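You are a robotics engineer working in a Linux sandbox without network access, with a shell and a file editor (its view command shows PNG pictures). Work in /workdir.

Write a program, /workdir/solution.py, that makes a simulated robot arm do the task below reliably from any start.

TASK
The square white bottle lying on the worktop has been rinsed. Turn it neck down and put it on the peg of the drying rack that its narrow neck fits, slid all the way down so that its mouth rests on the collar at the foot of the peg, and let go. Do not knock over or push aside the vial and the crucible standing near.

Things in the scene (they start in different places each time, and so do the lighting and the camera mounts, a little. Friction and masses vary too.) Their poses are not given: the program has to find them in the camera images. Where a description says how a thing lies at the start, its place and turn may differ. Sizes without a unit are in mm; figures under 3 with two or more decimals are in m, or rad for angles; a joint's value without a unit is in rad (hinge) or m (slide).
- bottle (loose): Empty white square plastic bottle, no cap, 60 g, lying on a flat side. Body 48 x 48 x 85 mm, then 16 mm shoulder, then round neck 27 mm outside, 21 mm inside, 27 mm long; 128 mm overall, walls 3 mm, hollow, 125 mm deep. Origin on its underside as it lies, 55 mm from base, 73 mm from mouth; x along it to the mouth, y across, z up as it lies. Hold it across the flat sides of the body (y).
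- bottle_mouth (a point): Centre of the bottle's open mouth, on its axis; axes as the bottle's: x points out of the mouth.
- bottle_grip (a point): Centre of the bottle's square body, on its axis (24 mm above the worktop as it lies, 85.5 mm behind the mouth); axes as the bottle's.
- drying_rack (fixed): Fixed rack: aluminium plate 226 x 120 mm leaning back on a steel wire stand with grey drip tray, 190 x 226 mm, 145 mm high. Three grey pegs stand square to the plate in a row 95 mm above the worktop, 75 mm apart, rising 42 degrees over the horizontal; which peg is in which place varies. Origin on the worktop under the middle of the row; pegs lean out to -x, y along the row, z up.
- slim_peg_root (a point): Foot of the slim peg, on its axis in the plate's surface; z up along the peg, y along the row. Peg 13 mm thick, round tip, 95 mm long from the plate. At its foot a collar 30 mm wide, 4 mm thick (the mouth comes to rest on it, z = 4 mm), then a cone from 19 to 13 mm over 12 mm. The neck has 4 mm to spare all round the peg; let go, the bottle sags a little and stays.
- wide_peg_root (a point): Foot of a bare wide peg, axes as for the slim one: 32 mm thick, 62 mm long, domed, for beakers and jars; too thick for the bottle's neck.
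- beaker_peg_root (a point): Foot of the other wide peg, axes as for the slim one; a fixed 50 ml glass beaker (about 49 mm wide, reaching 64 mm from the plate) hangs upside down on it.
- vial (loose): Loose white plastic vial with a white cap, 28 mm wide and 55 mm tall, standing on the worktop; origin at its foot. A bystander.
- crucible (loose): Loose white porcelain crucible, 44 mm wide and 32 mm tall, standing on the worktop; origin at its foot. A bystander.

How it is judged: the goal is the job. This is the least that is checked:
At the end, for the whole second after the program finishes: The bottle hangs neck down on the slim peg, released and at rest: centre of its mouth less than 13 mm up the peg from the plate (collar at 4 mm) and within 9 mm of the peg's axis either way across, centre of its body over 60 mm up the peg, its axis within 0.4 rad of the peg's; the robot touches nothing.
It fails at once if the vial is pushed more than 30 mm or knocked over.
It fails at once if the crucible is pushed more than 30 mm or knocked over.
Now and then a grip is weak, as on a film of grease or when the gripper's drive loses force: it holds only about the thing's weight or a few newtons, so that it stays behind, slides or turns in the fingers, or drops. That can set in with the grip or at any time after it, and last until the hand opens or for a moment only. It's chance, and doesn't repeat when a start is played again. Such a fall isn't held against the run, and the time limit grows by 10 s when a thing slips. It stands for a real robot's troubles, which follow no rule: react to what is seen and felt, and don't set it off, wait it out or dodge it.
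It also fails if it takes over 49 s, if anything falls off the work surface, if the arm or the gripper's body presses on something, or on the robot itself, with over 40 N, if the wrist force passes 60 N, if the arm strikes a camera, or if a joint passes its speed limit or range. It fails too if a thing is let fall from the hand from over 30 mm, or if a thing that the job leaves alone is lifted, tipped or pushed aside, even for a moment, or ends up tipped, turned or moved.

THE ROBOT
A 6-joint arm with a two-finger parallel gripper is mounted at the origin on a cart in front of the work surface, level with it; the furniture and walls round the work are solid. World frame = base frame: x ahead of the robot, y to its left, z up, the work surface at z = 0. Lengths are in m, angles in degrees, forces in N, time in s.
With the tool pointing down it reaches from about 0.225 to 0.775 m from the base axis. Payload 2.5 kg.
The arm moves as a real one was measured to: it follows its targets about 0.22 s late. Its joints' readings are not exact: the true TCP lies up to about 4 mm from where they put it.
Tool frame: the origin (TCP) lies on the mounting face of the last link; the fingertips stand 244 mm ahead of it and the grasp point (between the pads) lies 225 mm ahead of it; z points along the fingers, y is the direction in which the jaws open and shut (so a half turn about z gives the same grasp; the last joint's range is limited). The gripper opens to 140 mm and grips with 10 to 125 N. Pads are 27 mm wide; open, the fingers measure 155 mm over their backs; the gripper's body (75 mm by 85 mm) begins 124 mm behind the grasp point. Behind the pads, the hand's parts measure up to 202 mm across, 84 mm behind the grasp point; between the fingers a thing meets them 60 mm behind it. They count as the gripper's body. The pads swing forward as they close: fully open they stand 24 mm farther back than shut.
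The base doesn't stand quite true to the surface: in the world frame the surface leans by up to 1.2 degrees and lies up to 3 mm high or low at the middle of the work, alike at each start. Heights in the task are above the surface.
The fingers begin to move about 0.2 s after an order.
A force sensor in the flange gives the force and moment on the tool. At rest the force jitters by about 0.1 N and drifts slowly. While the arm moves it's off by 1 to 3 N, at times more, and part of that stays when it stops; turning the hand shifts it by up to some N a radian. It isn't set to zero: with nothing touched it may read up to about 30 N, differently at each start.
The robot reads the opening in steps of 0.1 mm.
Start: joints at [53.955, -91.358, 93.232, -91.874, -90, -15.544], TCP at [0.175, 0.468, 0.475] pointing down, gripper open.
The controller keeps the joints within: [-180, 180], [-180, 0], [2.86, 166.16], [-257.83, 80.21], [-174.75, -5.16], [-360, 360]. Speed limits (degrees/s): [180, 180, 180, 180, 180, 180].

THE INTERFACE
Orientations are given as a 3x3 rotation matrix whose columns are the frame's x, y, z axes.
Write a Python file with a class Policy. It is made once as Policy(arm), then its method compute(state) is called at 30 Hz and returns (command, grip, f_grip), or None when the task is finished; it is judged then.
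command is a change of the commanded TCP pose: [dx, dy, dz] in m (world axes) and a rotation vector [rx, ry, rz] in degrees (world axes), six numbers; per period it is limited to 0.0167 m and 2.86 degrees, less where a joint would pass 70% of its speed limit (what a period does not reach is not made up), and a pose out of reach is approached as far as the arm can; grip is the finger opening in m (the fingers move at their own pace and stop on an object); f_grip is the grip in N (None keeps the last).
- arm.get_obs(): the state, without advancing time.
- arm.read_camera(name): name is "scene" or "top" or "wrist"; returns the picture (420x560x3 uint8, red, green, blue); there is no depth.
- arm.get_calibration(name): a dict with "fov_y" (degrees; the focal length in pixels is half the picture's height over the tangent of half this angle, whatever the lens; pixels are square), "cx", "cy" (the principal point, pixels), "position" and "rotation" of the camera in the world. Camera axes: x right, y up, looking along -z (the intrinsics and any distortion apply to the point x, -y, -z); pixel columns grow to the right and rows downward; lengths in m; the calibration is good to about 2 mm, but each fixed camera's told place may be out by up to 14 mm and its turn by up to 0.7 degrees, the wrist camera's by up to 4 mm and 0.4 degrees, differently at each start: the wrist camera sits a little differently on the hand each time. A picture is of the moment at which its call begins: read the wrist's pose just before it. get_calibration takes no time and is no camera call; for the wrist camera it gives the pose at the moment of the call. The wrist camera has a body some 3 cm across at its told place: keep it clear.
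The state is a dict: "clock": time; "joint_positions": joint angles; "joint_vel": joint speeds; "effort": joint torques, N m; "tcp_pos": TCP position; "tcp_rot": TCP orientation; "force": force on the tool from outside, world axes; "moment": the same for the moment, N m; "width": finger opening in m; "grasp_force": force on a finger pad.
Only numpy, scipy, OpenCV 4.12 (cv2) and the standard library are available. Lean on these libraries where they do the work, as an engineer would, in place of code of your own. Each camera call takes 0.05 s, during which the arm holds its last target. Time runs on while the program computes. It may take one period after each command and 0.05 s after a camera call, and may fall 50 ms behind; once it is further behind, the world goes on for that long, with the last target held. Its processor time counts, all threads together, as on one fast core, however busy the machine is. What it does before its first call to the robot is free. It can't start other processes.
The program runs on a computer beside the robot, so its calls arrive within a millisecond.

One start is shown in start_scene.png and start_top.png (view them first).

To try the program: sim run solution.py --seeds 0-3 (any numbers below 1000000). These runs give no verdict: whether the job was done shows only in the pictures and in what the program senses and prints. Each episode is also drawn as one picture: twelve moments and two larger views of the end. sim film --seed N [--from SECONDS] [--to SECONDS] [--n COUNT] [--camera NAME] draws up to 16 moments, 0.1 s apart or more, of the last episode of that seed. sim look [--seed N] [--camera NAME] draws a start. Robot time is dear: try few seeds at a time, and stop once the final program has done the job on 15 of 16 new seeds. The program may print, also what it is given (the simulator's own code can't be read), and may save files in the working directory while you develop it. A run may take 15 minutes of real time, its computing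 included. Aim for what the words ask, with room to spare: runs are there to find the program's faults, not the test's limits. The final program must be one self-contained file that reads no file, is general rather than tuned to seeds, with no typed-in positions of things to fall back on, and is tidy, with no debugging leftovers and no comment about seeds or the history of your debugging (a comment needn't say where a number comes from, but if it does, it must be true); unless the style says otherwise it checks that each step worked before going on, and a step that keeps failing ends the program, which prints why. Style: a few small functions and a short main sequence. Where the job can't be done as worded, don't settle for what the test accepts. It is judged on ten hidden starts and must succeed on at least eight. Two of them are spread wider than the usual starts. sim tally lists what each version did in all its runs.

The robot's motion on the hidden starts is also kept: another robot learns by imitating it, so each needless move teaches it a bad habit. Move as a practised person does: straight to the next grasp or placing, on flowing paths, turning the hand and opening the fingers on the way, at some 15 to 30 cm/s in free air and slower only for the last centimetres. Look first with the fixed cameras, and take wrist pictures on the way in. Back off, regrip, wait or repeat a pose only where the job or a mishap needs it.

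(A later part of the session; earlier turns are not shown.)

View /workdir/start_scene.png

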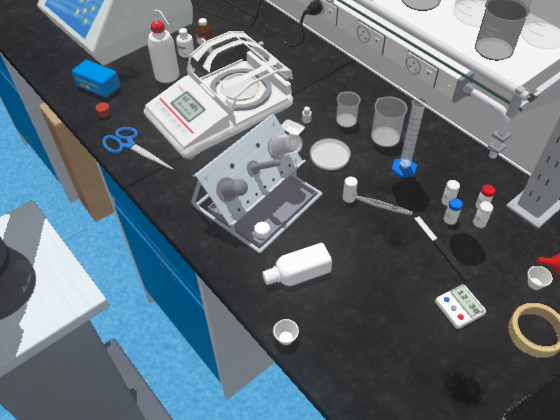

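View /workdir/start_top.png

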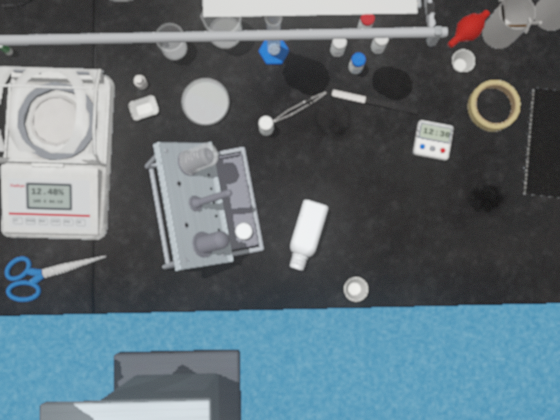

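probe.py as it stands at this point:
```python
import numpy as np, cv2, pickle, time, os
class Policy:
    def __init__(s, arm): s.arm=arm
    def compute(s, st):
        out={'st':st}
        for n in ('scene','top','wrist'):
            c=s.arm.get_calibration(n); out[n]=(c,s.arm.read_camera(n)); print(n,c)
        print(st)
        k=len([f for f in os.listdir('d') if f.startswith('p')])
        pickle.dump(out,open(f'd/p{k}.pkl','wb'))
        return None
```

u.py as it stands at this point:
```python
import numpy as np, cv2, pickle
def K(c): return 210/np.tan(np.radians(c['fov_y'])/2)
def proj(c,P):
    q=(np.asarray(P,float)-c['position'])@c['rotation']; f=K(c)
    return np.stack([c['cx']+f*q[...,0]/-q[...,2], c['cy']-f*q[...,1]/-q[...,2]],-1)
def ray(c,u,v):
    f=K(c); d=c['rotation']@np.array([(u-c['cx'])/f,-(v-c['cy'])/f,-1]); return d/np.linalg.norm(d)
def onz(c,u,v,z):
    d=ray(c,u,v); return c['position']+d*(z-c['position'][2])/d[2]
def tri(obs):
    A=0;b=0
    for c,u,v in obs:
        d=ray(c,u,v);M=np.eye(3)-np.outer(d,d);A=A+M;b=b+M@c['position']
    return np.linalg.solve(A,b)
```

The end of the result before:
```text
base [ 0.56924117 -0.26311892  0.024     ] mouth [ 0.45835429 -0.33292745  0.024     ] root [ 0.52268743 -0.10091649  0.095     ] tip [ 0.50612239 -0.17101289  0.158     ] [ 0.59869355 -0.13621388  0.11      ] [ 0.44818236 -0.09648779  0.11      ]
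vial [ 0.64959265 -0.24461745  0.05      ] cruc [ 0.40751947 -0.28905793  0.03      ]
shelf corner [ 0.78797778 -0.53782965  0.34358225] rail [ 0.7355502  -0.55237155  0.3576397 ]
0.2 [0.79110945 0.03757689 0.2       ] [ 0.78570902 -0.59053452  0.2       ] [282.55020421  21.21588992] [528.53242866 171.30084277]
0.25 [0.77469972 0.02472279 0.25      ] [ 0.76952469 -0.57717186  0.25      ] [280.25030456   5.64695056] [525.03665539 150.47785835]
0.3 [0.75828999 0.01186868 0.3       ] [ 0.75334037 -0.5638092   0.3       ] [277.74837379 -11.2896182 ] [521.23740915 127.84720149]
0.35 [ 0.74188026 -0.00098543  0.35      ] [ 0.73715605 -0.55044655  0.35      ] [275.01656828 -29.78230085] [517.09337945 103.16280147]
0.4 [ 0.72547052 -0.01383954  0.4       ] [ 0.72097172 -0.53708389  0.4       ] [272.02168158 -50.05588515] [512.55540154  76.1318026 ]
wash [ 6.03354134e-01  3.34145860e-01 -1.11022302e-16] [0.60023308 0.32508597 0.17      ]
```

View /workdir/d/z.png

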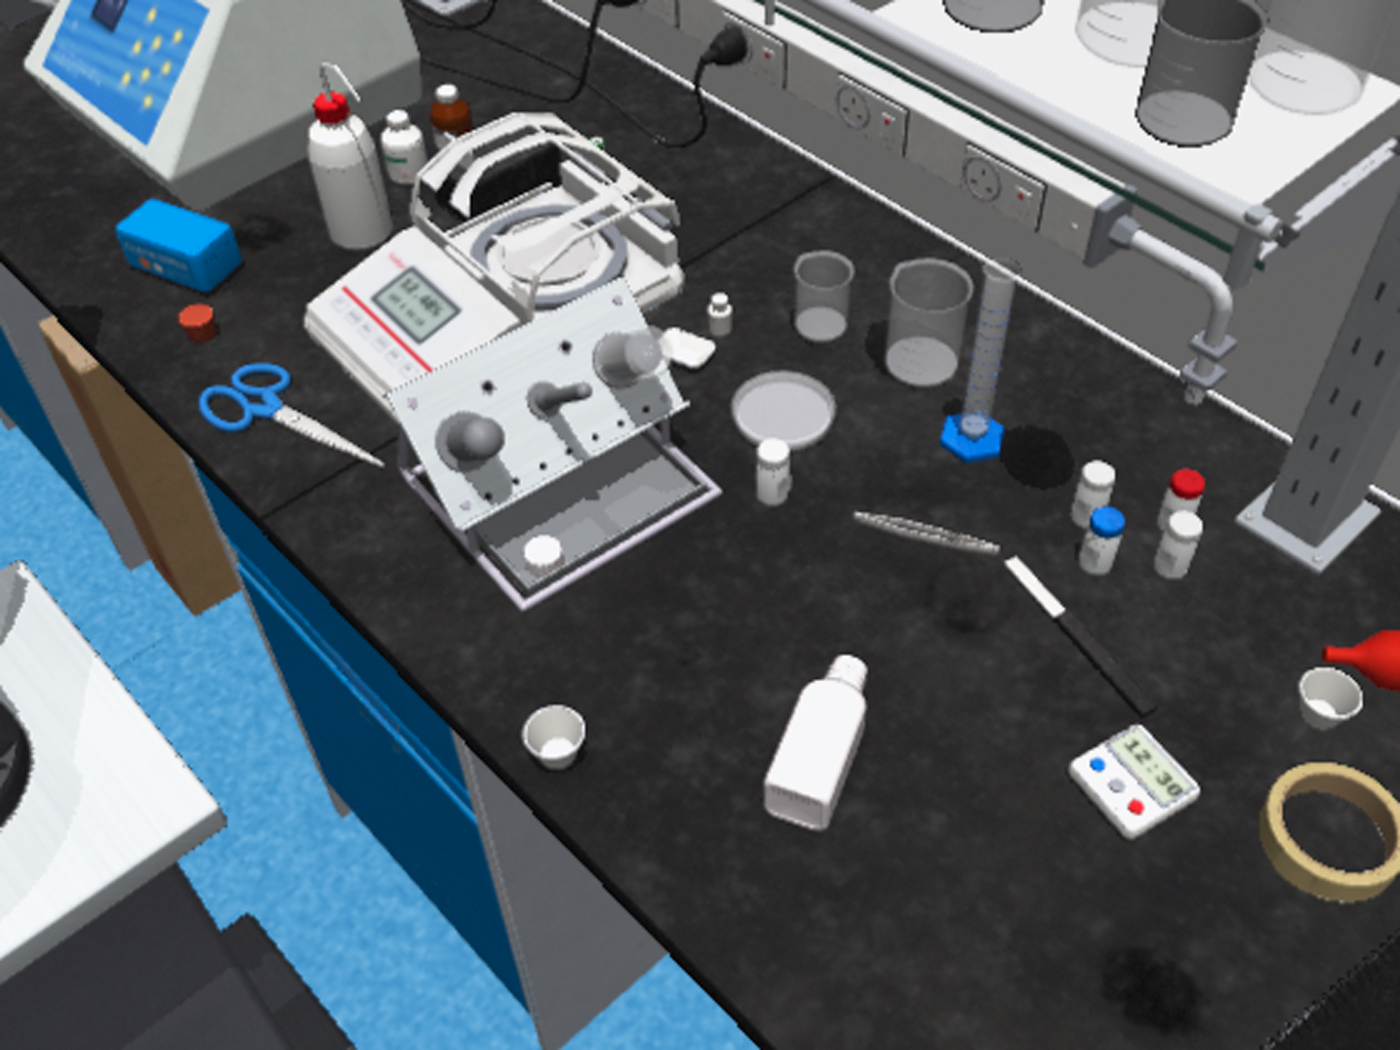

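```bash
cd /workdir; cat > probe.py <<'E'
import numpy as np, cv2, pickle
from scipy.spatial.transform import Rotation as Ro
def tool(yaw,tilt=0): return Ro.from_euler('ZY',[yaw,tilt],degrees=True).as_matrix()@np.diag([1,-1,-1.])
class Policy:
    def __init__(s, arm): s.arm=arm; s.g=s.main(); s.log=[]; s.pics=[]; s.grip=.14
    def compute(s, st):
        s.st=st
        try: c=next(s.g)
        except StopIteration:
            pickle.dump((s.log,s.pics),open('d/survey.pkl','wb')); return None
        s.log.append((st,s.p.copy(),s.R.copy(),s.grip)); return c,s.grip,60
    def pic(s,n='wrist'):
        st=s.arm.get_obs();c=s.arm.get_calibration(n); s.pics.append((n,st,c,s.arm.read_camera(n)))
    def go(s,G,y,t,T,every=0,wait=0):
        G0,y0,t0=s.cur; N=int(T*30)
        for i in range(1,N+1+wait):
            u=min(i/N,1);u=u*u*(3-2*u)
            R=tool(y0+(y-y0)*u,t0+(t-t0)*u);p=G0+(np.array(G)-G0)*u-.225*R[:,2]
            c=np.r_[p-s.p,Ro.from_matrix(R@s.R.T).as_rotvec(degrees=True)];s.p,s.R=p,R
            yield c
            if every and i%every==0: s.pic()
        s.cur=(np.array(G),y,t)
        if wait: s.pic()
    def main(s):
        s.p,s.R=s.st['tcp_pos'].copy(),s.st['tcp_rot'].copy()
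        s.cur=(s.p+.225*s.R[:,2],69.5,0)
        for n in ('top','scene','wrist'): s.pic(n)
        yield from s.go([.51,-.15,.24],77,0,3,8,15)
        yield from s.go([.51,-.17,.22],77,-30,1.2,0,15)
        yield from s.go([.51,-.17,.22],140,0,1.6,0,15)
        s.grip=.09
        yield from s.go([.526,-.29,.13],212.2,0,1.8,10,15)
        yield from s.go([.526,-.29,.033],212.2,0,1.2,10,15)
        s.grip=0.0
        yield from s.go([.526,-.29,.033],212.2,0,1,0,5)
        yield from s.go([.526,-.29,.13],212.2,0,.8,0,10)
        a=np.radians(76.7);d=np.array([-np.cos(a)*.743,-np.sin(a)*.743,.669])
        root=np.array([.5227,-.101,.095])
        yield from s.go(root+d*.215,76.7,0,3,10,15)
        yield from s.go(root+d*.215,76.7,42,1.6,10,15)
        s.pic('scene');s.pic('top')
        yield from s.go(root+d*.195,76.7,42,.6,0,15)
E
sim run probe.py --seeds 0; ls pics | tail -3; python3 -c "
from u import *
L,P=pickle.load(open('d/survey.pkl','rb'));print(len(P))
I=[cv2.putText(p[3][...,::-1].copy(),str(i),(5,30),0,1,(0,0,255),2) for i,p in enumerate(P)]
I=[cv2.resize(i,(336,252),interpolation=cv2.INTER_AREA) for i in I]
while len(I)%6:I.append(I[0]*0)
cv2.imwrite('d/m.png',np.vstack([np.hstack(I[i:i+6]) for i in range(0,len(I),6)]))"
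```

View /workdir/d/m.png

```text
seed 0: ran (24.54 s, 0.19 s of it while the program computed)
  peaks (forces smoothed over 0.04 s; joint_speed as a share of its limit): {'wrist_N': 7.33, 'joint_speed': 0.36}
seed 0 drawn, picture: /workdir/pics/film_2_0.png
1 run
look_7.png
look_8.png
look_9.png
55
```

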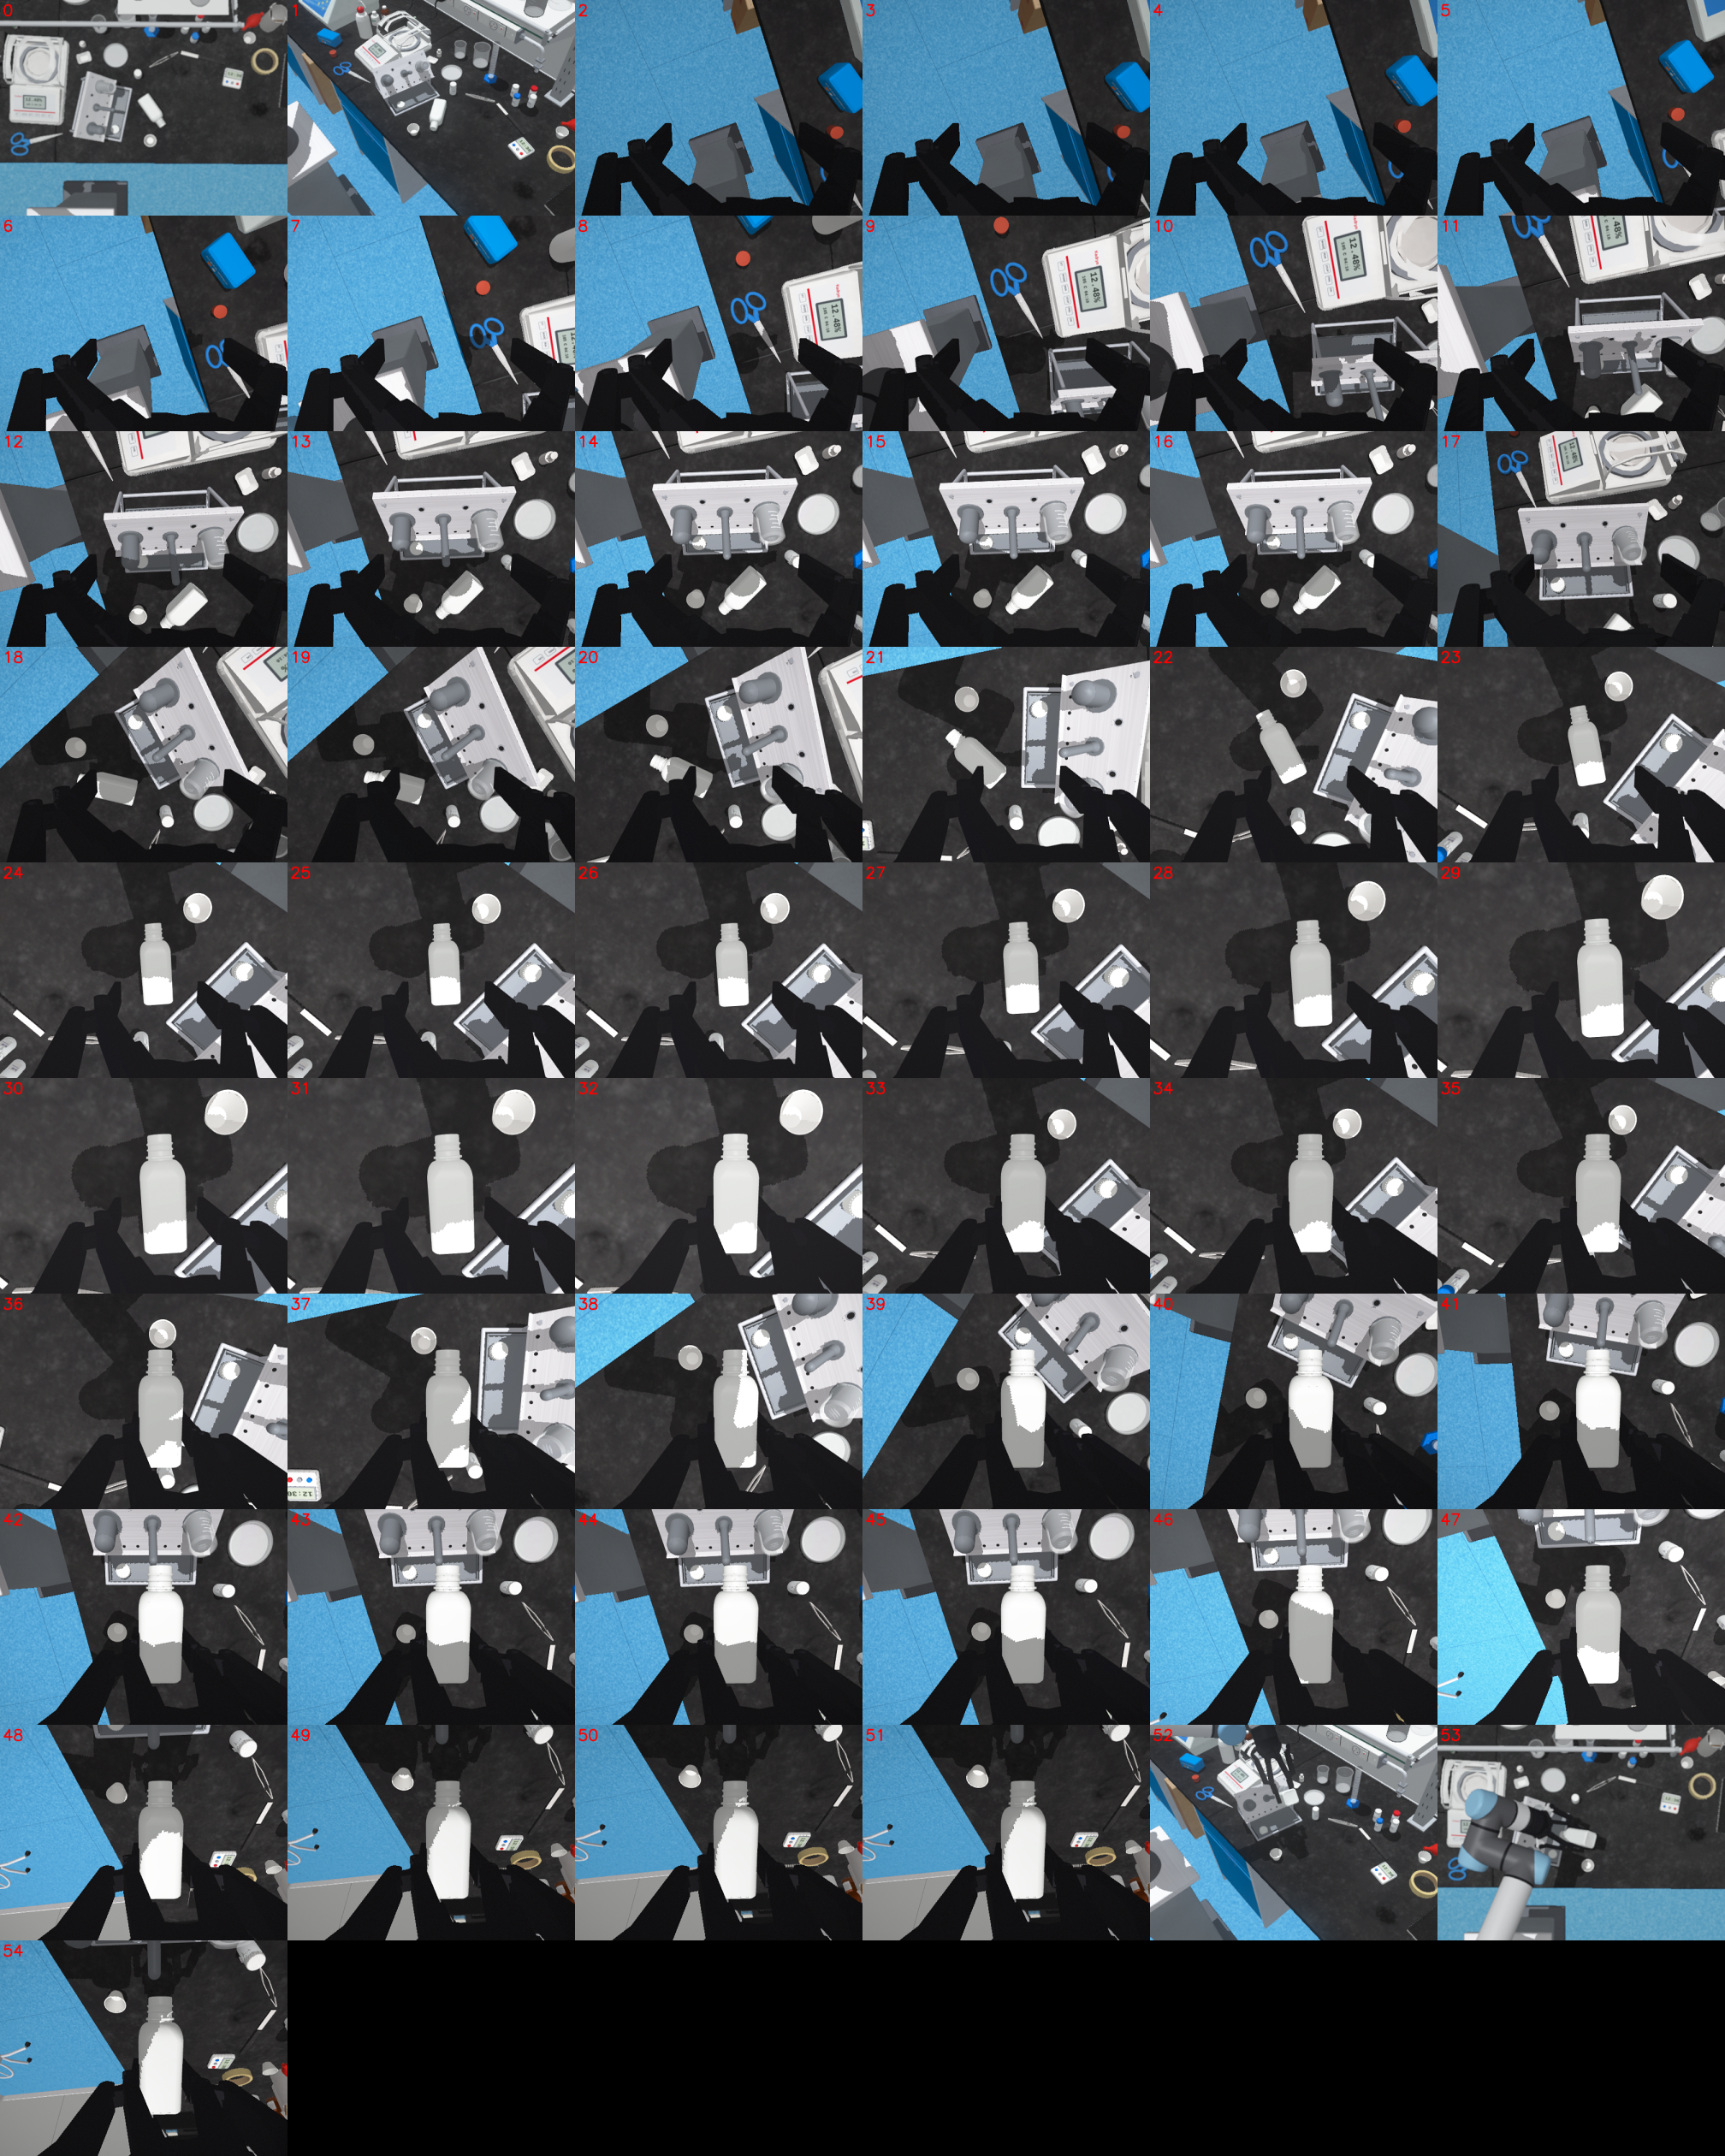

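```bash
cd /workdir; python3 -c "
from u import *
L,P=pickle.load(open('d/survey.pkl','rb'))
def z(i,x0,y0,x1,y1,s): return cv2.resize(P[i][3][y0:y1,x0:x1,::-1],None,fx=s,fy=s,interpolation=cv2.INTER_CUBIC)
cv2.imwrite('d/a.png',z(17,120,120,440,360,5))
cv2.imwrite('d/b.png',z(18,200,0,560,320,4))
cv2.imwrite('d/c.png',np.hstack([z(32,220,0,400,370,4),z(54,220,0,400,370,4)]))
for st,p,R,g in L[::9]: print('%.2f'%st['clock'],np.round((st['tcp_pos']-p)*1e3,1),np.round(st['force'],1),np.round(st['moment'],2),round(st['width'],4),round(st['grasp_force'],1))
"
```

View /workdir/d/a.png

View /workdir/d/b.png

View /workdir/d/c.png

```text
0.00 [-0.1  0.2  0. ] [ 2.9  5.4 -9. ] [ 0.13 -0.17 -0.06] 0.1401 0.0
0.50 [-8.2 15.3  0.2] [ 2.8  5.5 -9. ] [ 0.12 -0.17 -0.06] 0.1401 0.0
0.85 [-18.2  34.4   0.6] [ 3.   4.9 -8.9] [ 0.12 -0.17 -0.06] 0.1401 0.0
1.20 [-26.3  50.3   1.1] [ 3.2  6.8 -9.6] [ 0.18 -0.14 -0.06] 0.1401 0.0
1.55 [-32.2  62.    1.3] [ 2.2  6.7 -9.1] [ 0.21 -0.11 -0.06] 0.1401 0.0
1.90 [-35.5  68.9   1.3] [ 2.7  6.  -9. ] [ 0.2  -0.13 -0.05] 0.1401 0.0
2.25 [-36.1  70.3   1.2] [ 2.3  6.1 -8.4] [ 0.2  -0.12 -0.06] 0.1401 0.0
2.60 [-33.6  65.3   1.3] [ 1.7  5.3 -9.2] [ 0.17 -0.15 -0.06] 0.1401 0.0
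2.95 [-27.7  53.6   1.3] [ 2.5  5.9 -8.6] [ 0.15 -0.16 -0.06] 0.1401 0.0
3.35 [-14.4  27.7   0.7] [ 2.3  4.  -8.7] [ 0.04 -0.22 -0.05] 0.1401 0.0
3.70 [-4.1  7.8  0.2] [ 2.2  5.2 -9.1] [ 0.1  -0.19 -0.06] 0.1401 0.0
4.05 [-0.2  0.4  0. ] [ 1.9  5.9 -9.3] [ 0.17 -0.14 -0.06] 0.1401 0.0
4.45 [0.9 4.6 0.7] [ 2.1  6.2 -9.2] [ 0.17 -0.16 -0.05] 0.1401 0.0
4.75 [ 5.7 28.6  6.6] [ 2.1  5.4 -8.3] [ 0.11 -0.14 -0.06] 0.1401 0.0
5.05 [ 7.9 39.  14.6] [ 2.   5.6 -7.9] [-0.24 -0.07 -0.07] 0.1401 0.0
5.35 [ 6.  29.  15.3] [ 2.3  5.7 -6.2] [-0.65  0.05 -0.08] 0.1401 0.0
5.65 [1.3 6.  3.6] [ 1.5  5.1 -6.4] [-0.92  0.12 -0.08] 0.1401 0.0
5.95 [0.1 0.5 0.3] [ 2.4  5.2 -6.6] [-0.92  0.11 -0.08] 0.1401 0.0
6.30 [-7.4 -4.1 -3.1] [ 1.6  5.2 -6.6] [-0.92  0.13 -0.08] 0.1401 0.0
6.60 [-17.7 -16.7  -8.1] [ 1.3  4.7 -6.7] [-0.86  0.02 -0.07] 0.1401 0.0
6.90 [-11.3 -27.5  -8.3] [ 0.1  4.8 -5.7] [-0.61 -0.19 -0.08] 0.1401 0.0
7.20 [  3.5 -26.   -4.8] [-0.7  5.3 -7.9] [-0.24 -0.27 -0.07] 0.1401 0.0
7.50 [  9.4 -14.1  -1.2] [-1.8  4.3 -8.2] [ 0.05 -0.15 -0.06] 0.1401 0.0
7.80 [ 2.3 -2.5 -0. ] [-2.2  3.9 -9. ] [ 0.16 -0.   -0.05] 0.1401 0.0
8.10 [ 0.2 -0.2  0. ] [-2.   3.8 -8.8] [ 0.17  0.   -0.04] 0.1401 0.0
8.45 [-0.7  5.1  3.9] [-2.5  3.7 -8.4] [ 0.2   0.   -0.04] 0.1401 0.0
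8.80 [-2.  15.1 11.4] [-2.2  3.2 -9. ] [ 0.19  0.02 -0.04] 0.09 0.0
9.15 [-2.6 20.4 15.3] [-2.6  1.9 -8.5] [ 0.17  0.05 -0.03] 0.09 0.0
9.50 [-2.6 20.5 15.3] [-3.6  0.3 -9. ] [ 0.1   0.06 -0.02] 0.09 0.0
9.85 [-2. 16. 12.] [-2.5 -1.5 -8.6] [-0.    0.07 -0.03] 0.09 0.0
10.20 [-1.   7.5  5.7] [-2.5 -2.3 -9.7] [-0.04  0.08 -0.02] 0.09 0.0
10.50 [-0.1  1.   0.7] [-1.8 -2.3 -8.7] [-0.01  0.07 -0.03] 0.09 0.0
10.85 [-0.   0.   0.3] [-1.9 -2.4 -8.9] [ 0.    0.07 -0.03] 0.09 0.0
11.20 [ 0.  -0.  15.1] [-2.1 -2.3 -8.9] [-0.    0.09 -0.02] 0.09 0.0
11.55 [ 0.1 -0.  26.9] [-1.7 -2.4 -8.7] [ 0.    0.09 -0.01] 0.09 0.0
11.90 [ 0.1 -0.1 24.6] [-1.1 -3.1 -9. ] [-0.01  0.06 -0.02] 0.09 0.0
12.25 [ 0.  -0.   8.2] [-1.8 -2.  -8.9] [ 0.    0.09 -0.03] 0.09 0.0
12.60 [0.  0.  0.5] [-1.1 -2.6 -8.7] [ 0.    0.07 -0.02] 0.09 0.0
13.00 [-0.  0. -0.] [-1.4 -2.6 -9. ] [-0.01  0.06 -0.03] 0.09 0.0
13.30 [ 0.1 -0.1  0.4] [-1.8 -3.1 -6. ] [-0.04  0.09 -0.02] 0.0463 59.9
13.60 [ 0.  -0.   0.2] [-1.8 -3.3 -8.1] [-0.16 -0.04 -0.03] 0.0478 7.8
13.90 [ 0.  -0.   0.1] [-1.7 -3.3 -8.4] [-0.12  0.   -0.02] 0.0479 2.5
14.25 [ -0.    0.  -10.6] [-1.8 -3.  -9.2] [-0.06  0.05 -0.02] 0.0479 2.5
14.55 [  0.1  -0.1 -39.6] [ -1.6  -2.7 -10.7] [-0.01  0.07 -0.02] 0.0461 62.2
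14.85 [  0.4  -0.3 -28.4] [ -2.1  -2.9 -10.1] [ 0.    0.06 -0.03] 0.0461 62.1
15.15 [ 0.1 -0.  -3.1] [-2.7 -2.6 -9.9] [ 0.    0.09 -0.03] 0.0461 62.1
15.50 [ 0.6 -0.5 -2. ] [ -1.6  -3.2 -10.2] [-0.01  0.07 -0.02] 0.0461 62.1
15.85 [ 2.  -1.7 -5.6] [-2.1 -2.3 -9.9] [ 0.01  0.07 -0.02] 0.0461 62.1
16.20 [ 3.1 -2.6 -8.4] [ -2.5  -2.2 -10.5] [ 0.03  0.06 -0.03] 0.0461 62.2
16.55 [  3.7  -3.1 -10.1] [ -3.3   0.1 -10. ] [ 0.09  0.05 -0.02] 0.0461 62.2
16.90 [  4.   -3.3 -10.8] [-2.   1.5 -9.9] [ 0.12  0.03 -0.03] 0.0461 62.2
17.25 [  4.   -3.3 -10.7] [-3.1  3.  -9.6] [ 0.17  0.01 -0.04] 0.0461 62.2
17.55 [  4.5  -3.8 -12.3] [ -1.3   4.8 -11. ] [ 0.17 -0.05 -0.04] 0.0461 62.2
17.90 [  3.8  -3.2 -10.3] [ -0.2   5.7 -10.2] [ 0.17 -0.11 -0.05] 0.0461 62.2
18.25 [ 2.7 -2.2 -7.3] [  0.3   4.8 -10.3] [ 0.16 -0.13 -0.05] 0.0461 62.2
18.60 [ 1.2 -1.  -3.3] [ 1.1  5.8 -9.9] [ 0.14 -0.16 -0.06] 0.0461 62.2
18.95 [ 0.1 -0.1 -0.3] [  2.6   5.4 -10.3] [ 0.13 -0.18 -0.05] 0.0461 62.2
19.30 [-0.  -0.2 -0. ] [  2.2   5.4 -10. ] [ 0.14 -0.19 -0.06] 0.0461 62.2
19.65 [ -3.5 -14.9   0.7] [ 2.3  5.5 -9.7] [ 0.15 -0.17 -0.06] 0.0461 62.2
20.00 [ -6.8 -29.3   5.3] [  2.4   5.5 -10.6] [ 0.4  -0.23 -0.05] 0.0461 62.2
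20.35 [ -7.4 -32.4  12.4] [  1.9   4.9 -11.3] [ 0.82 -0.33 -0.04] 0.0461 62.2
20.70 [ -5.6 -25.   15.5] [  2.3   4.9 -12.5] [ 1.29 -0.46 -0.01] 0.0461 62.2
21.05 [ -2.5 -11.3   9. ] [  1.5   4.2 -12.8] [ 1.62 -0.53 -0.  ] 0.0461 62.2
21.40 [-0.2 -0.9  0.7] [  2.    4.6 -12.8] [ 1.73 -0.56 -0.01] 0.0461 62.2
21.75 [-0.  -0.1  0.1] [  1.8   4.9 -13.5] [ 1.75 -0.56 -0.  ] 0.0461 62.2
22.20 [-1.6 -6.7  6.2] [  1.8   4.  -13.1] [ 1.72 -0.55 -0.01] 0.0461 62.2
22.50 [-1.  -4.4  4. ] [  1.8   4.  -12.8] [ 1.76 -0.57  0.  ] 0.0461 62.2
22.80 [-0.1 -0.4  0.3] [  2.    4.3 -13. ] [ 1.76 -0.56  0.  ] 0.0461 62.2
```

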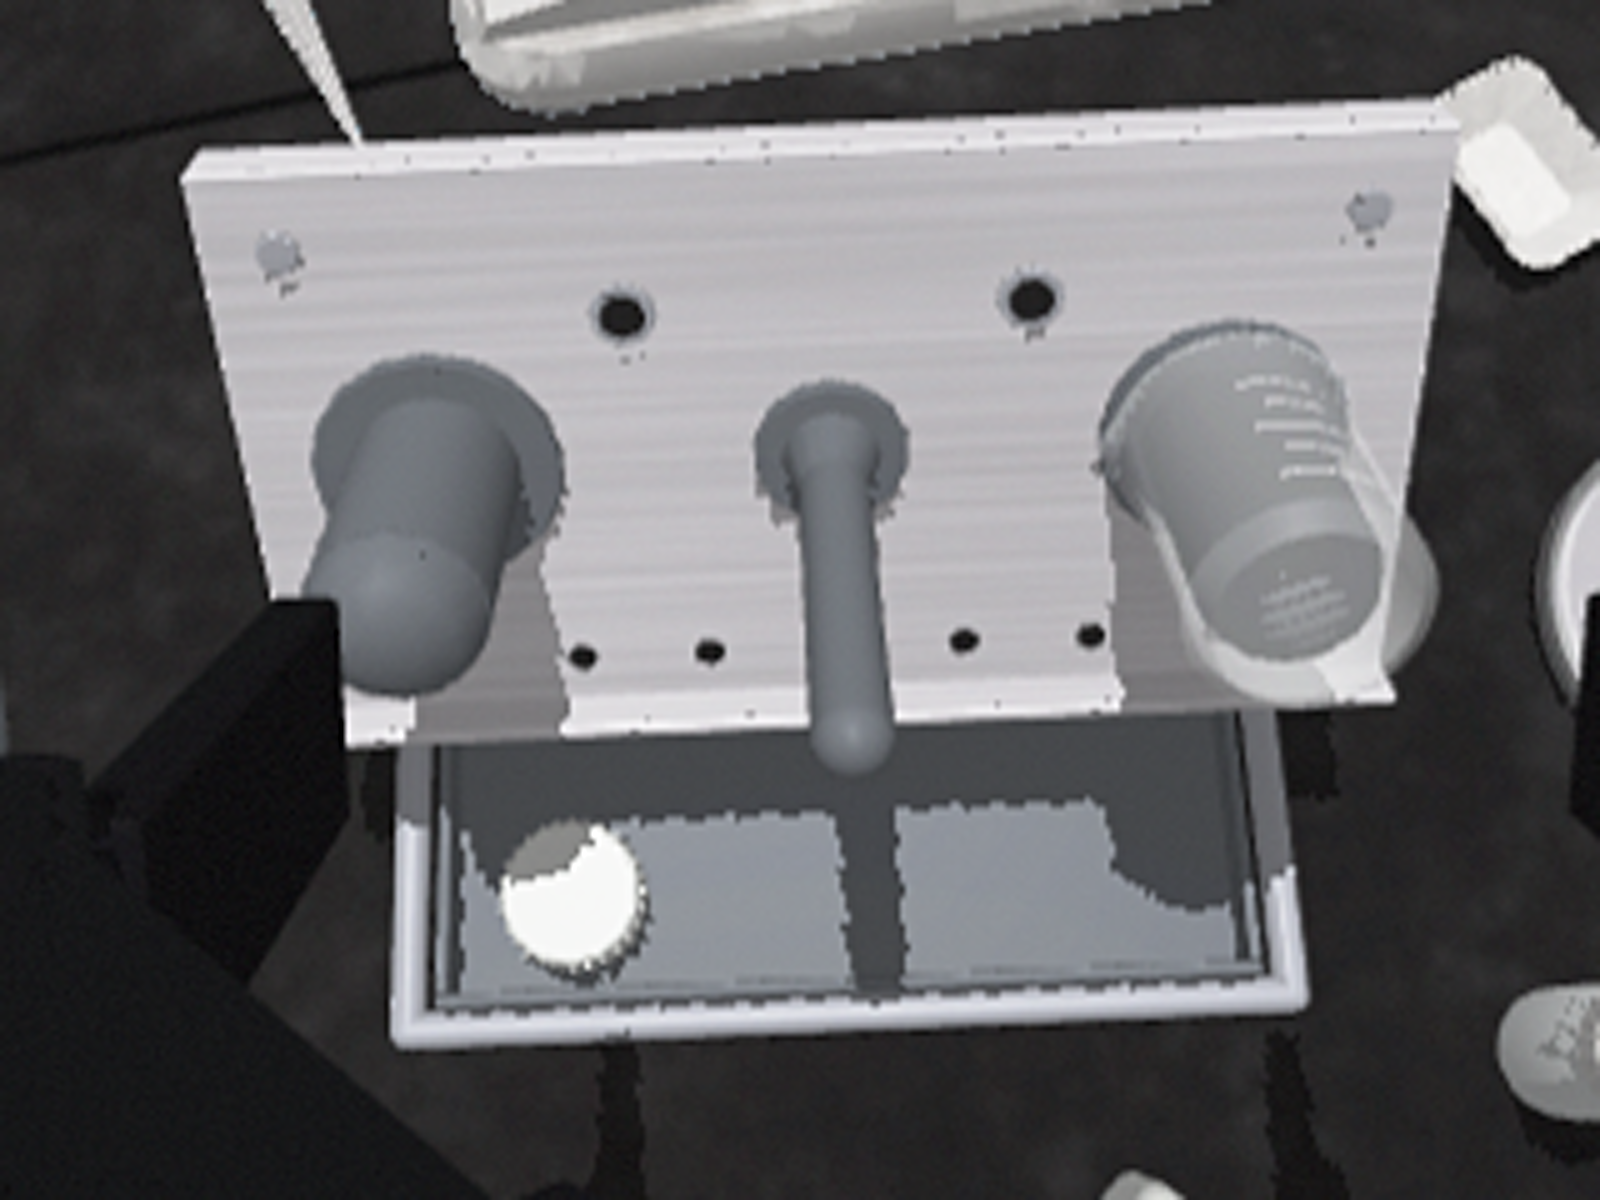

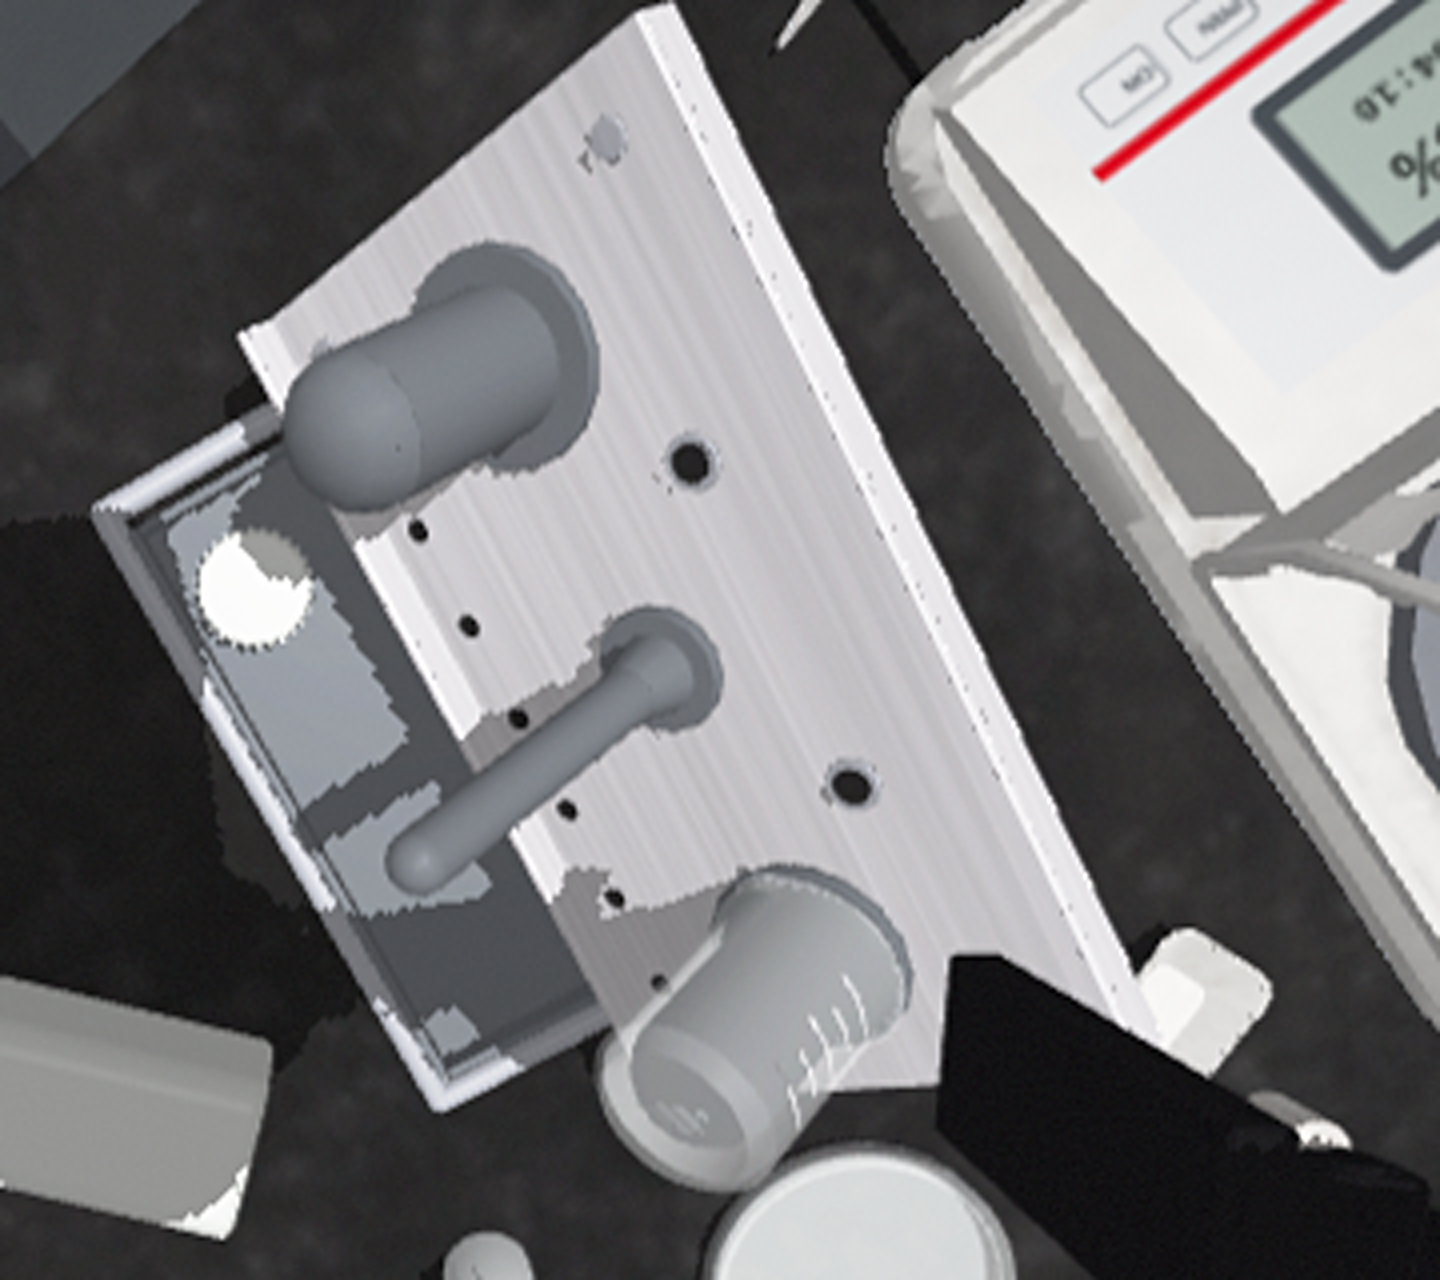

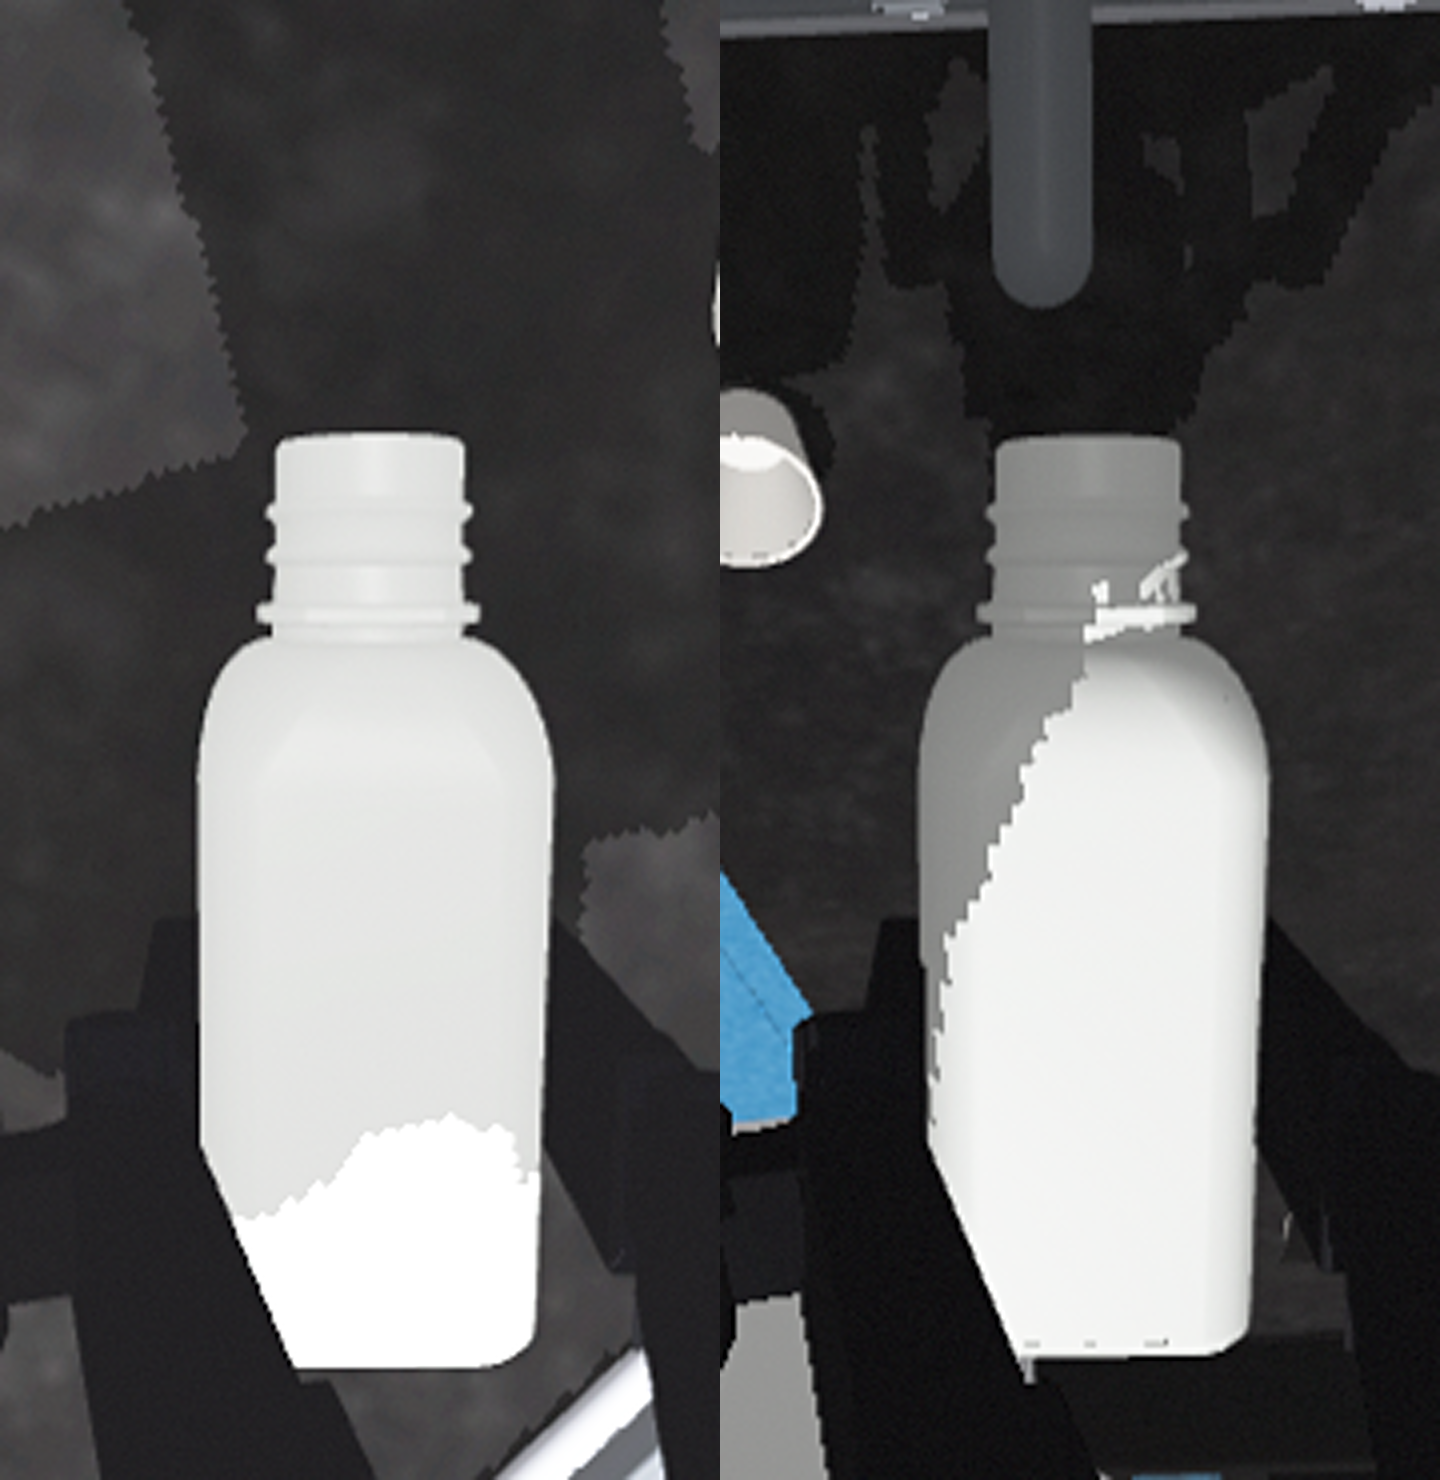

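```bash
cd /workdir; cat > m1.py <<'E'
from u import *
from scipy.spatial.transform import Rotation as Ro
from scipy.optimize import least_squares
np.set_printoptions(precision=2,suppress=True,linewidth=150)
L,P=pickle.load(open('d/survey.pkl','rb'))
def A(x,y): return (P[17][2],120+(x+.5)/5-.5,120+(y+.5)/5-.5)
def B(x,y): return (P[18][2],200+(x+.5)/4-.5,(y+.5)/4-.5)
pts={'hL':(A(622,316),B(691,463)),'hR':(A(1031,299),B(851,787)),'s-2':(A(583,657),B(418,531)),'s-1':(A(710,651),B(469,626)),'s1':(A(963,641),B(567,809)),'s2':(A(1090,635),B(615,898)),
'TL':(A(181,182),B(636,14)),'TLb':(A(199,149),B(672,2)),'lipL':(A(347,748),B(238,337)),'wL':(A(392,1047),B(92,513)),'wR':(A(1310,1007),B(441,1113)),'tip':(A(851,733),B(418,860)),'col':(A(831,452),B(657,668)),'cap':(A(573,895),B(255,590))}
X={k:tri(v) for k,v in pts.items()}
ey=X['hL']-X['hR'];yaw=np.arctan2(ey[1],ey[0])-np.pi/2;print(np.degrees(yaw),X['col'])
Rr=Ro.from_euler('z',yaw).as_matrix(); Rp=Rr@Ro.from_euler('y',-48,degrees=True).as_matrix()
root=X['col']-.004*Rp[:,2]
for k,v in X.items(): print(k,(v-root*[1,1,0])@Rr*1e3,(v-root)@Rp*1e3)
def blobs(im):
    g=cv2.cvtColor(im,cv2.COLOR_RGB2GRAY).astype(np.float32)
    cl=cv2.morphologyEx(g,cv2.MORPH_CLOSE,cv2.getStructuringElement(cv2.MORPH_ELLIPSE,(17,17)))
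    m=((g<.5*cl)&(cl>60)).astype(np.uint8);n,l,s,c=cv2.connectedComponentsWithStats(m)
    return c[(s[:,4]>3)&(s[:,4]<200)&(s[:,2]<17)&(s[:,3]<17)]
H=np.array([(X['hL']-root)@Rp,(X['hR']-root)@Rp]+[[((X['s1']-root)@Rp)[0],.025*k,0] for k in range(-3,4)])
obs=[]
for i,(n,st,c,im) in enumerate(P):
    if n!='wrist':continue
    b=blobs(im)
    if not len(b):continue
    uv=proj(c,root+H@Rp.T);D=np.linalg.norm(uv[:,None]-b,axis=2);j=D.argmin(1);ok=D.min(1)<7
    if ok.sum()>=3: obs.append((i,c,np.where(ok)[0],b[j[ok]]));print(i,np.where(ok)[0],(b[j]-uv)[ok].mean(0))
def res(x,split=False):
    R=Rp@Ro.from_rotvec(x[3:6]).as_matrix();h=np.array([[x[12],.0375,x[14]],[x[12],-.0375,x[14]]]+[[x[13],.025*k,0] for k in range(-3,4)])
    out=[]
    for i,c,k,uv in obs:
        c=dict(c);c['position']=c['position']+c['rotation']@x[6:9];c['rotation']=c['rotation']@Ro.from_rotvec(x[9:12]).as_matrix()
        out.append(proj(c,root+x[:3]+h[k]@R.T)-uv)
    return out if split else np.r_[np.concatenate(out).ravel(),(x[12]-H[0,0])*100,x[6:9]*30]
x=np.zeros(15);x[12]=H[0,0];x[13]=H[2,0]
r=least_squares(res,x,loss='soft_l1',f_scale=.5);print(r.x*1e3)
for o,e in zip(obs,res(r.x,True)):print(o[0],e.mean(0),e.std(0))
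E
python3 m1.py
```

```text
78.68076491622512 [ 0.52 -0.1   0.09]
hL [ 17.64  38.23 116.74] [30.21 38.23  3.47]
hR [ 17.64 -37.43 119.5 ] [ 32.26 -37.43   5.32]
s-2 [-33.75  51.71  57.79] [-47.98  51.71   2.21]
s-1 [-33.53  25.37  58.94] [-46.98  25.37   2.82]
s1 [-33.16 -26.98  60.01] [-45.94 -26.98   3.27]
s2 [-32.94 -53.11  61.26] [-44.86 -53.11   3.93]
TL [ 38.98 115.6  133.99] [ 57.32 115.6   -0.85]
TLb [ 47.37 114.63 129.91] [ 59.89 114.63  -9.81]
lipL [-46.46 114.5   13.66] [-89.28 114.5  -17.87]
wL [-108.5    99.21    3.77] [-138.14   99.21   21.62]
wR [-106.07 -105.72    3.04] [-137.06 -105.72   19.32]
tip [-68.04   0.13 154.4 ] [ 0.87  0.13 92.34]
col [-2.97 -0.   94.64] [ 0. -0.  4.]
cap [-77.98  58.38  14.79] [-109.54   58.38    6.31]
9 [0 4 5] [-0.1   2.91]
10 [0 3 5 6] [-0.15  2.58]
11 [0 1 3 4 5 6 7] [-0.42  4.51]
12 [0 1 3 4 5 6 7] [-0.87  4.22]
13 [0 1 3 4 6 7] [-1.22  3.96]
14 [0 1 3 4 5 6 7] [-0.12  3.33]
15 [0 1 3 4 6 7] [-1.33  3.8 ]
16 [0 1 3 4 6 7] [-1.31  3.81]
17 [0 1 3 4 6 7] [-0.65  2.67]
18 [0 1 2 3 4 5 6 7] [0.59 2.57]
19 [0 1 2 3 4 5 6 7] [0.63 2.62]
20 [0 1 2 3 4 5 6 7] [1.34 2.56]
21 [0 1 3 4 5 6 7 8] [1.9  0.27]
22 [4 5 6 7 8] [3.82 1.16]
23 [5 6 7] [2.39 0.69]
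35 [5 6 7] [6.   2.15]
36 [4 5 6 7 8] [4.75 1.28]
37 [3 4 5 6 7 8] [3.14 1.46]
38 [0 1 3 5 6 7 8] [1.53 0.6 ]
39 [1 2 3 4 5 6 7 8] [0.71 2.  ]
40 [1 2 3 4 5 6 7] [0.07 2.22]
41 [1 3 4 6 7] [-0.9   3.16]
42 [3 4 6 7] [-0.85  3.05]
43 [0 3 4 6 7] [-1.04  3.57]
44 [0 3 4 6 7] [-1.08  3.54]
45 [3 4 6 7 8] [-0.06  1.55]
46 [3 4 6 7 8] [-0.27  2.65]
[ -2.6   -0.37   4.4   -9.44  51.92  17.33  -3.38   7.43  -1.22 -13.11  -6.54  -4.94  30.21 -45.22   3.5 ]
9 [1.06 1.13] [3.58 2.17]
10 [1.11 2.16] [1.16 4.31]
11 [0.74 0.22] [0.99 0.23]
12 [0.65 0.45] [1.03 0.26]
13 [0.45 0.41] [1.14 0.09]
14 [-0.81  1.03] [2.74 1.48]
15 [0.33 0.45] [0.93 0.13]
16 [0.3  0.44] [0.93 0.12]
17 [-0.15  0.04] [1.27 0.3 ]
18 [-0.58 -0.39] [0.53 1.02]
19 [-0.51 -0.49] [0.53 1.03]
20 [-0.43 -0.64] [0.36 1.2 ]
21 [0.51 1.18] [1.81 3.08]
22 [-0.06  0.51] [0.5  1.49]
23 [3.02 1.88] [5.25 1.52]
35 [-0.41  0.46] [0.55 0.75]
36 [-0.03  0.61] [0.42 1.59]
37 [0.34 0.09] [0.16 1.81]
38 [1.09 0.05] [1.59 1.27]
39 [ 0.24 -0.69] [1.44 1.01]
40 [ 0.12 -0.57] [0.97 0.58]
41 [ 0.09 -1.24] [1.08 1.59]
42 [-0.06 -0.36] [1.26 0.09]
43 [-0.29 -1.24] [1.09 1.52]
44 [-0.25 -1.22] [1.02 1.5 ]
45 [-1.23  1.49] [2.47 3.61]
46 [-1.03  1.11] [2.6  2.38]
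```

```bash
cd /workdir; sed -i 's/\.025\*k/.026*k/; s/D.min(1)<7/D.min(1)<8/' m1.py; cat >> m1.py <<'E'
def res2(x,split=False):
    R=Rp@Ro.from_rotvec(x[3:6]).as_matrix();h=np.array([[x[12],x[16],x[14]],[x[12],-x[16],x[14]]]+[[x[13],x[15]*k,0] for k in range(-3,4)])
    out=[]
    for i,c,k,uv in obs:
        out.append(proj(cc(c,x),root+x[:3]+h[k]@R.T)-uv)
    return out if split else np.r_[np.concatenate(out).ravel(),(x[12]-.03)*1000,x[6:9]*30,(x[16]-.0375)*300]
def cc(c,x):
    c=dict(c);c['position']=c['position']+c['rotation']@x[6:9];c['rotation']=c['rotation']@Ro.from_rotvec(x[9:12]).as_matrix();c['fov_y']+=x[17];return c
print('---')
r=least_squares(res2,np.r_[r.x,.026,.0375,0],loss='cauchy',f_scale=.3);x=r.x;print(x*1e3)
for o,e in zip(obs,res2(x,True)):print(o[0],np.median(e,0),np.median(abs(e-np.median(e,0)),0))
R=Rp@Ro.from_rotvec(x[3:6]).as_matrix();print(R[:,2],np.degrees(np.arcsin(R[2,2])),np.degrees(np.arcsin(R[2,1])),root+x[:3])
Rr=R@Ro.from_euler('y',48,degrees=True).as_matrix()
for k,v in pts.items():
    X=tri([(cc(c,x),u,w) for c,u,w in v])-root-x[:3];print(k,X@R*1e3,X@Rr*1e3+[0,0,95])
pickle.dump((x,root+x[:3],R),open('d/ba.pkl','wb'))
E
python3 m1.py | sed -n '/---/,$p'
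```

```text
---
[ -2.24   0.31   4.62  -2.99   6.86  16.63  -3.23   2.79  -5.13   1.59  -7.46  -1.53  30.   -46.53   2.2   26.04  37.58 580.56]
9 [0.4  2.29] [4.41 1.25]
10 [ 0.21 -0.02] [0.15 0.17]
11 [-0.02  0.06] [0.08 0.05]
12 [0.04 0.03] [0.2  0.04]
13 [ 0.1  -0.05] [0.07 0.04]
14 [0.1  0.05] [0.22 0.08]
15 [0.13 0.01] [0.11 0.05]
16 [ 0.15 -0.02] [0.11 0.04]
17 [-0.52 -0.06] [0.12 0.07]
18 [-0.1  0. ] [0.06 0.07]
19 [-0.05 -0.01] [0.06 0.05]
20 [ 0.1  -0.06] [0.07 0.1 ]
21 [ 0.03 -0.16] [0.15 0.1 ]
22 [0.1  0.04] [0.03 0.05]
23 [0.02 0.06] [0.06 0.02]
33 [-0.24  0.06] [0.04 0.08]
34 [-0.22  0.02] [0.09 0.05]
35 [-0.13  0.11] [0.01 0.09]
36 [0.01 0.05] [0.06 0.02]
37 [-0.06  0.01] [0.09 0.04]
38 [ 0.01 -0.14] [0.17 0.09]
39 [ 0.05 -0.07] [0.07 0.08]
40 [0.1  0.01] [0.15 0.11]
41 [-0.07  0.06] [0.01 0.1 ]
42 [-0.05  0.13] [0.05 0.08]
43 [-0.12 -0.06] [0.08 0.09]
44 [-0.04 -0.05] [0.02 0.1 ]
45 [-0.12  0.09] [0.06 0.02]
46 [0.18 0.04] [0.19 0.12]
[-0.15 -0.72  0.67] 42.39137317154022 -0.8209166099542629 [ 0.51 -0.1   0.1 ]
hL [30.   37.23  1.52] [ 18.95  37.23 118.31]
hR [ 30.09 -38.01   1.97] [ 18.67 -38.01 118.68]
s-2 [-48.11  51.88  -1.94] [-30.75  51.88  57.95]
s-1 [-47.98  25.66  -1.86] [-30.72  25.66  58.1 ]
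s1 [-48.59 -26.77  -2.42] [-30.72 -26.77  57.27]
s2 [-48.27 -53.08  -2.15] [-30.7  -53.08  57.69]
TL [ 59.06 112.54   0.07] [ 39.47 112.54 138.93]
TLb [ 61.59 111.6   -8.87] [ 47.81 111.6  134.83]
lipL [-86.35 114.52 -20.54] [-42.51 114.52  17.09]
wL [-138.31  100.83   15.52] [-104.08  100.83    2.6 ]
wR [-145.08 -105.99    9.5 ] [-104.14 -105.99   -6.46]
tip [ 0.33  0.32 89.89] [-66.59   0.32 155.39]
col [-1.24 -0.27  0.44] [-1.16 -0.27 94.38]
cap [-110.7    59.64    0.11] [-74.16  59.64  12.81]
```

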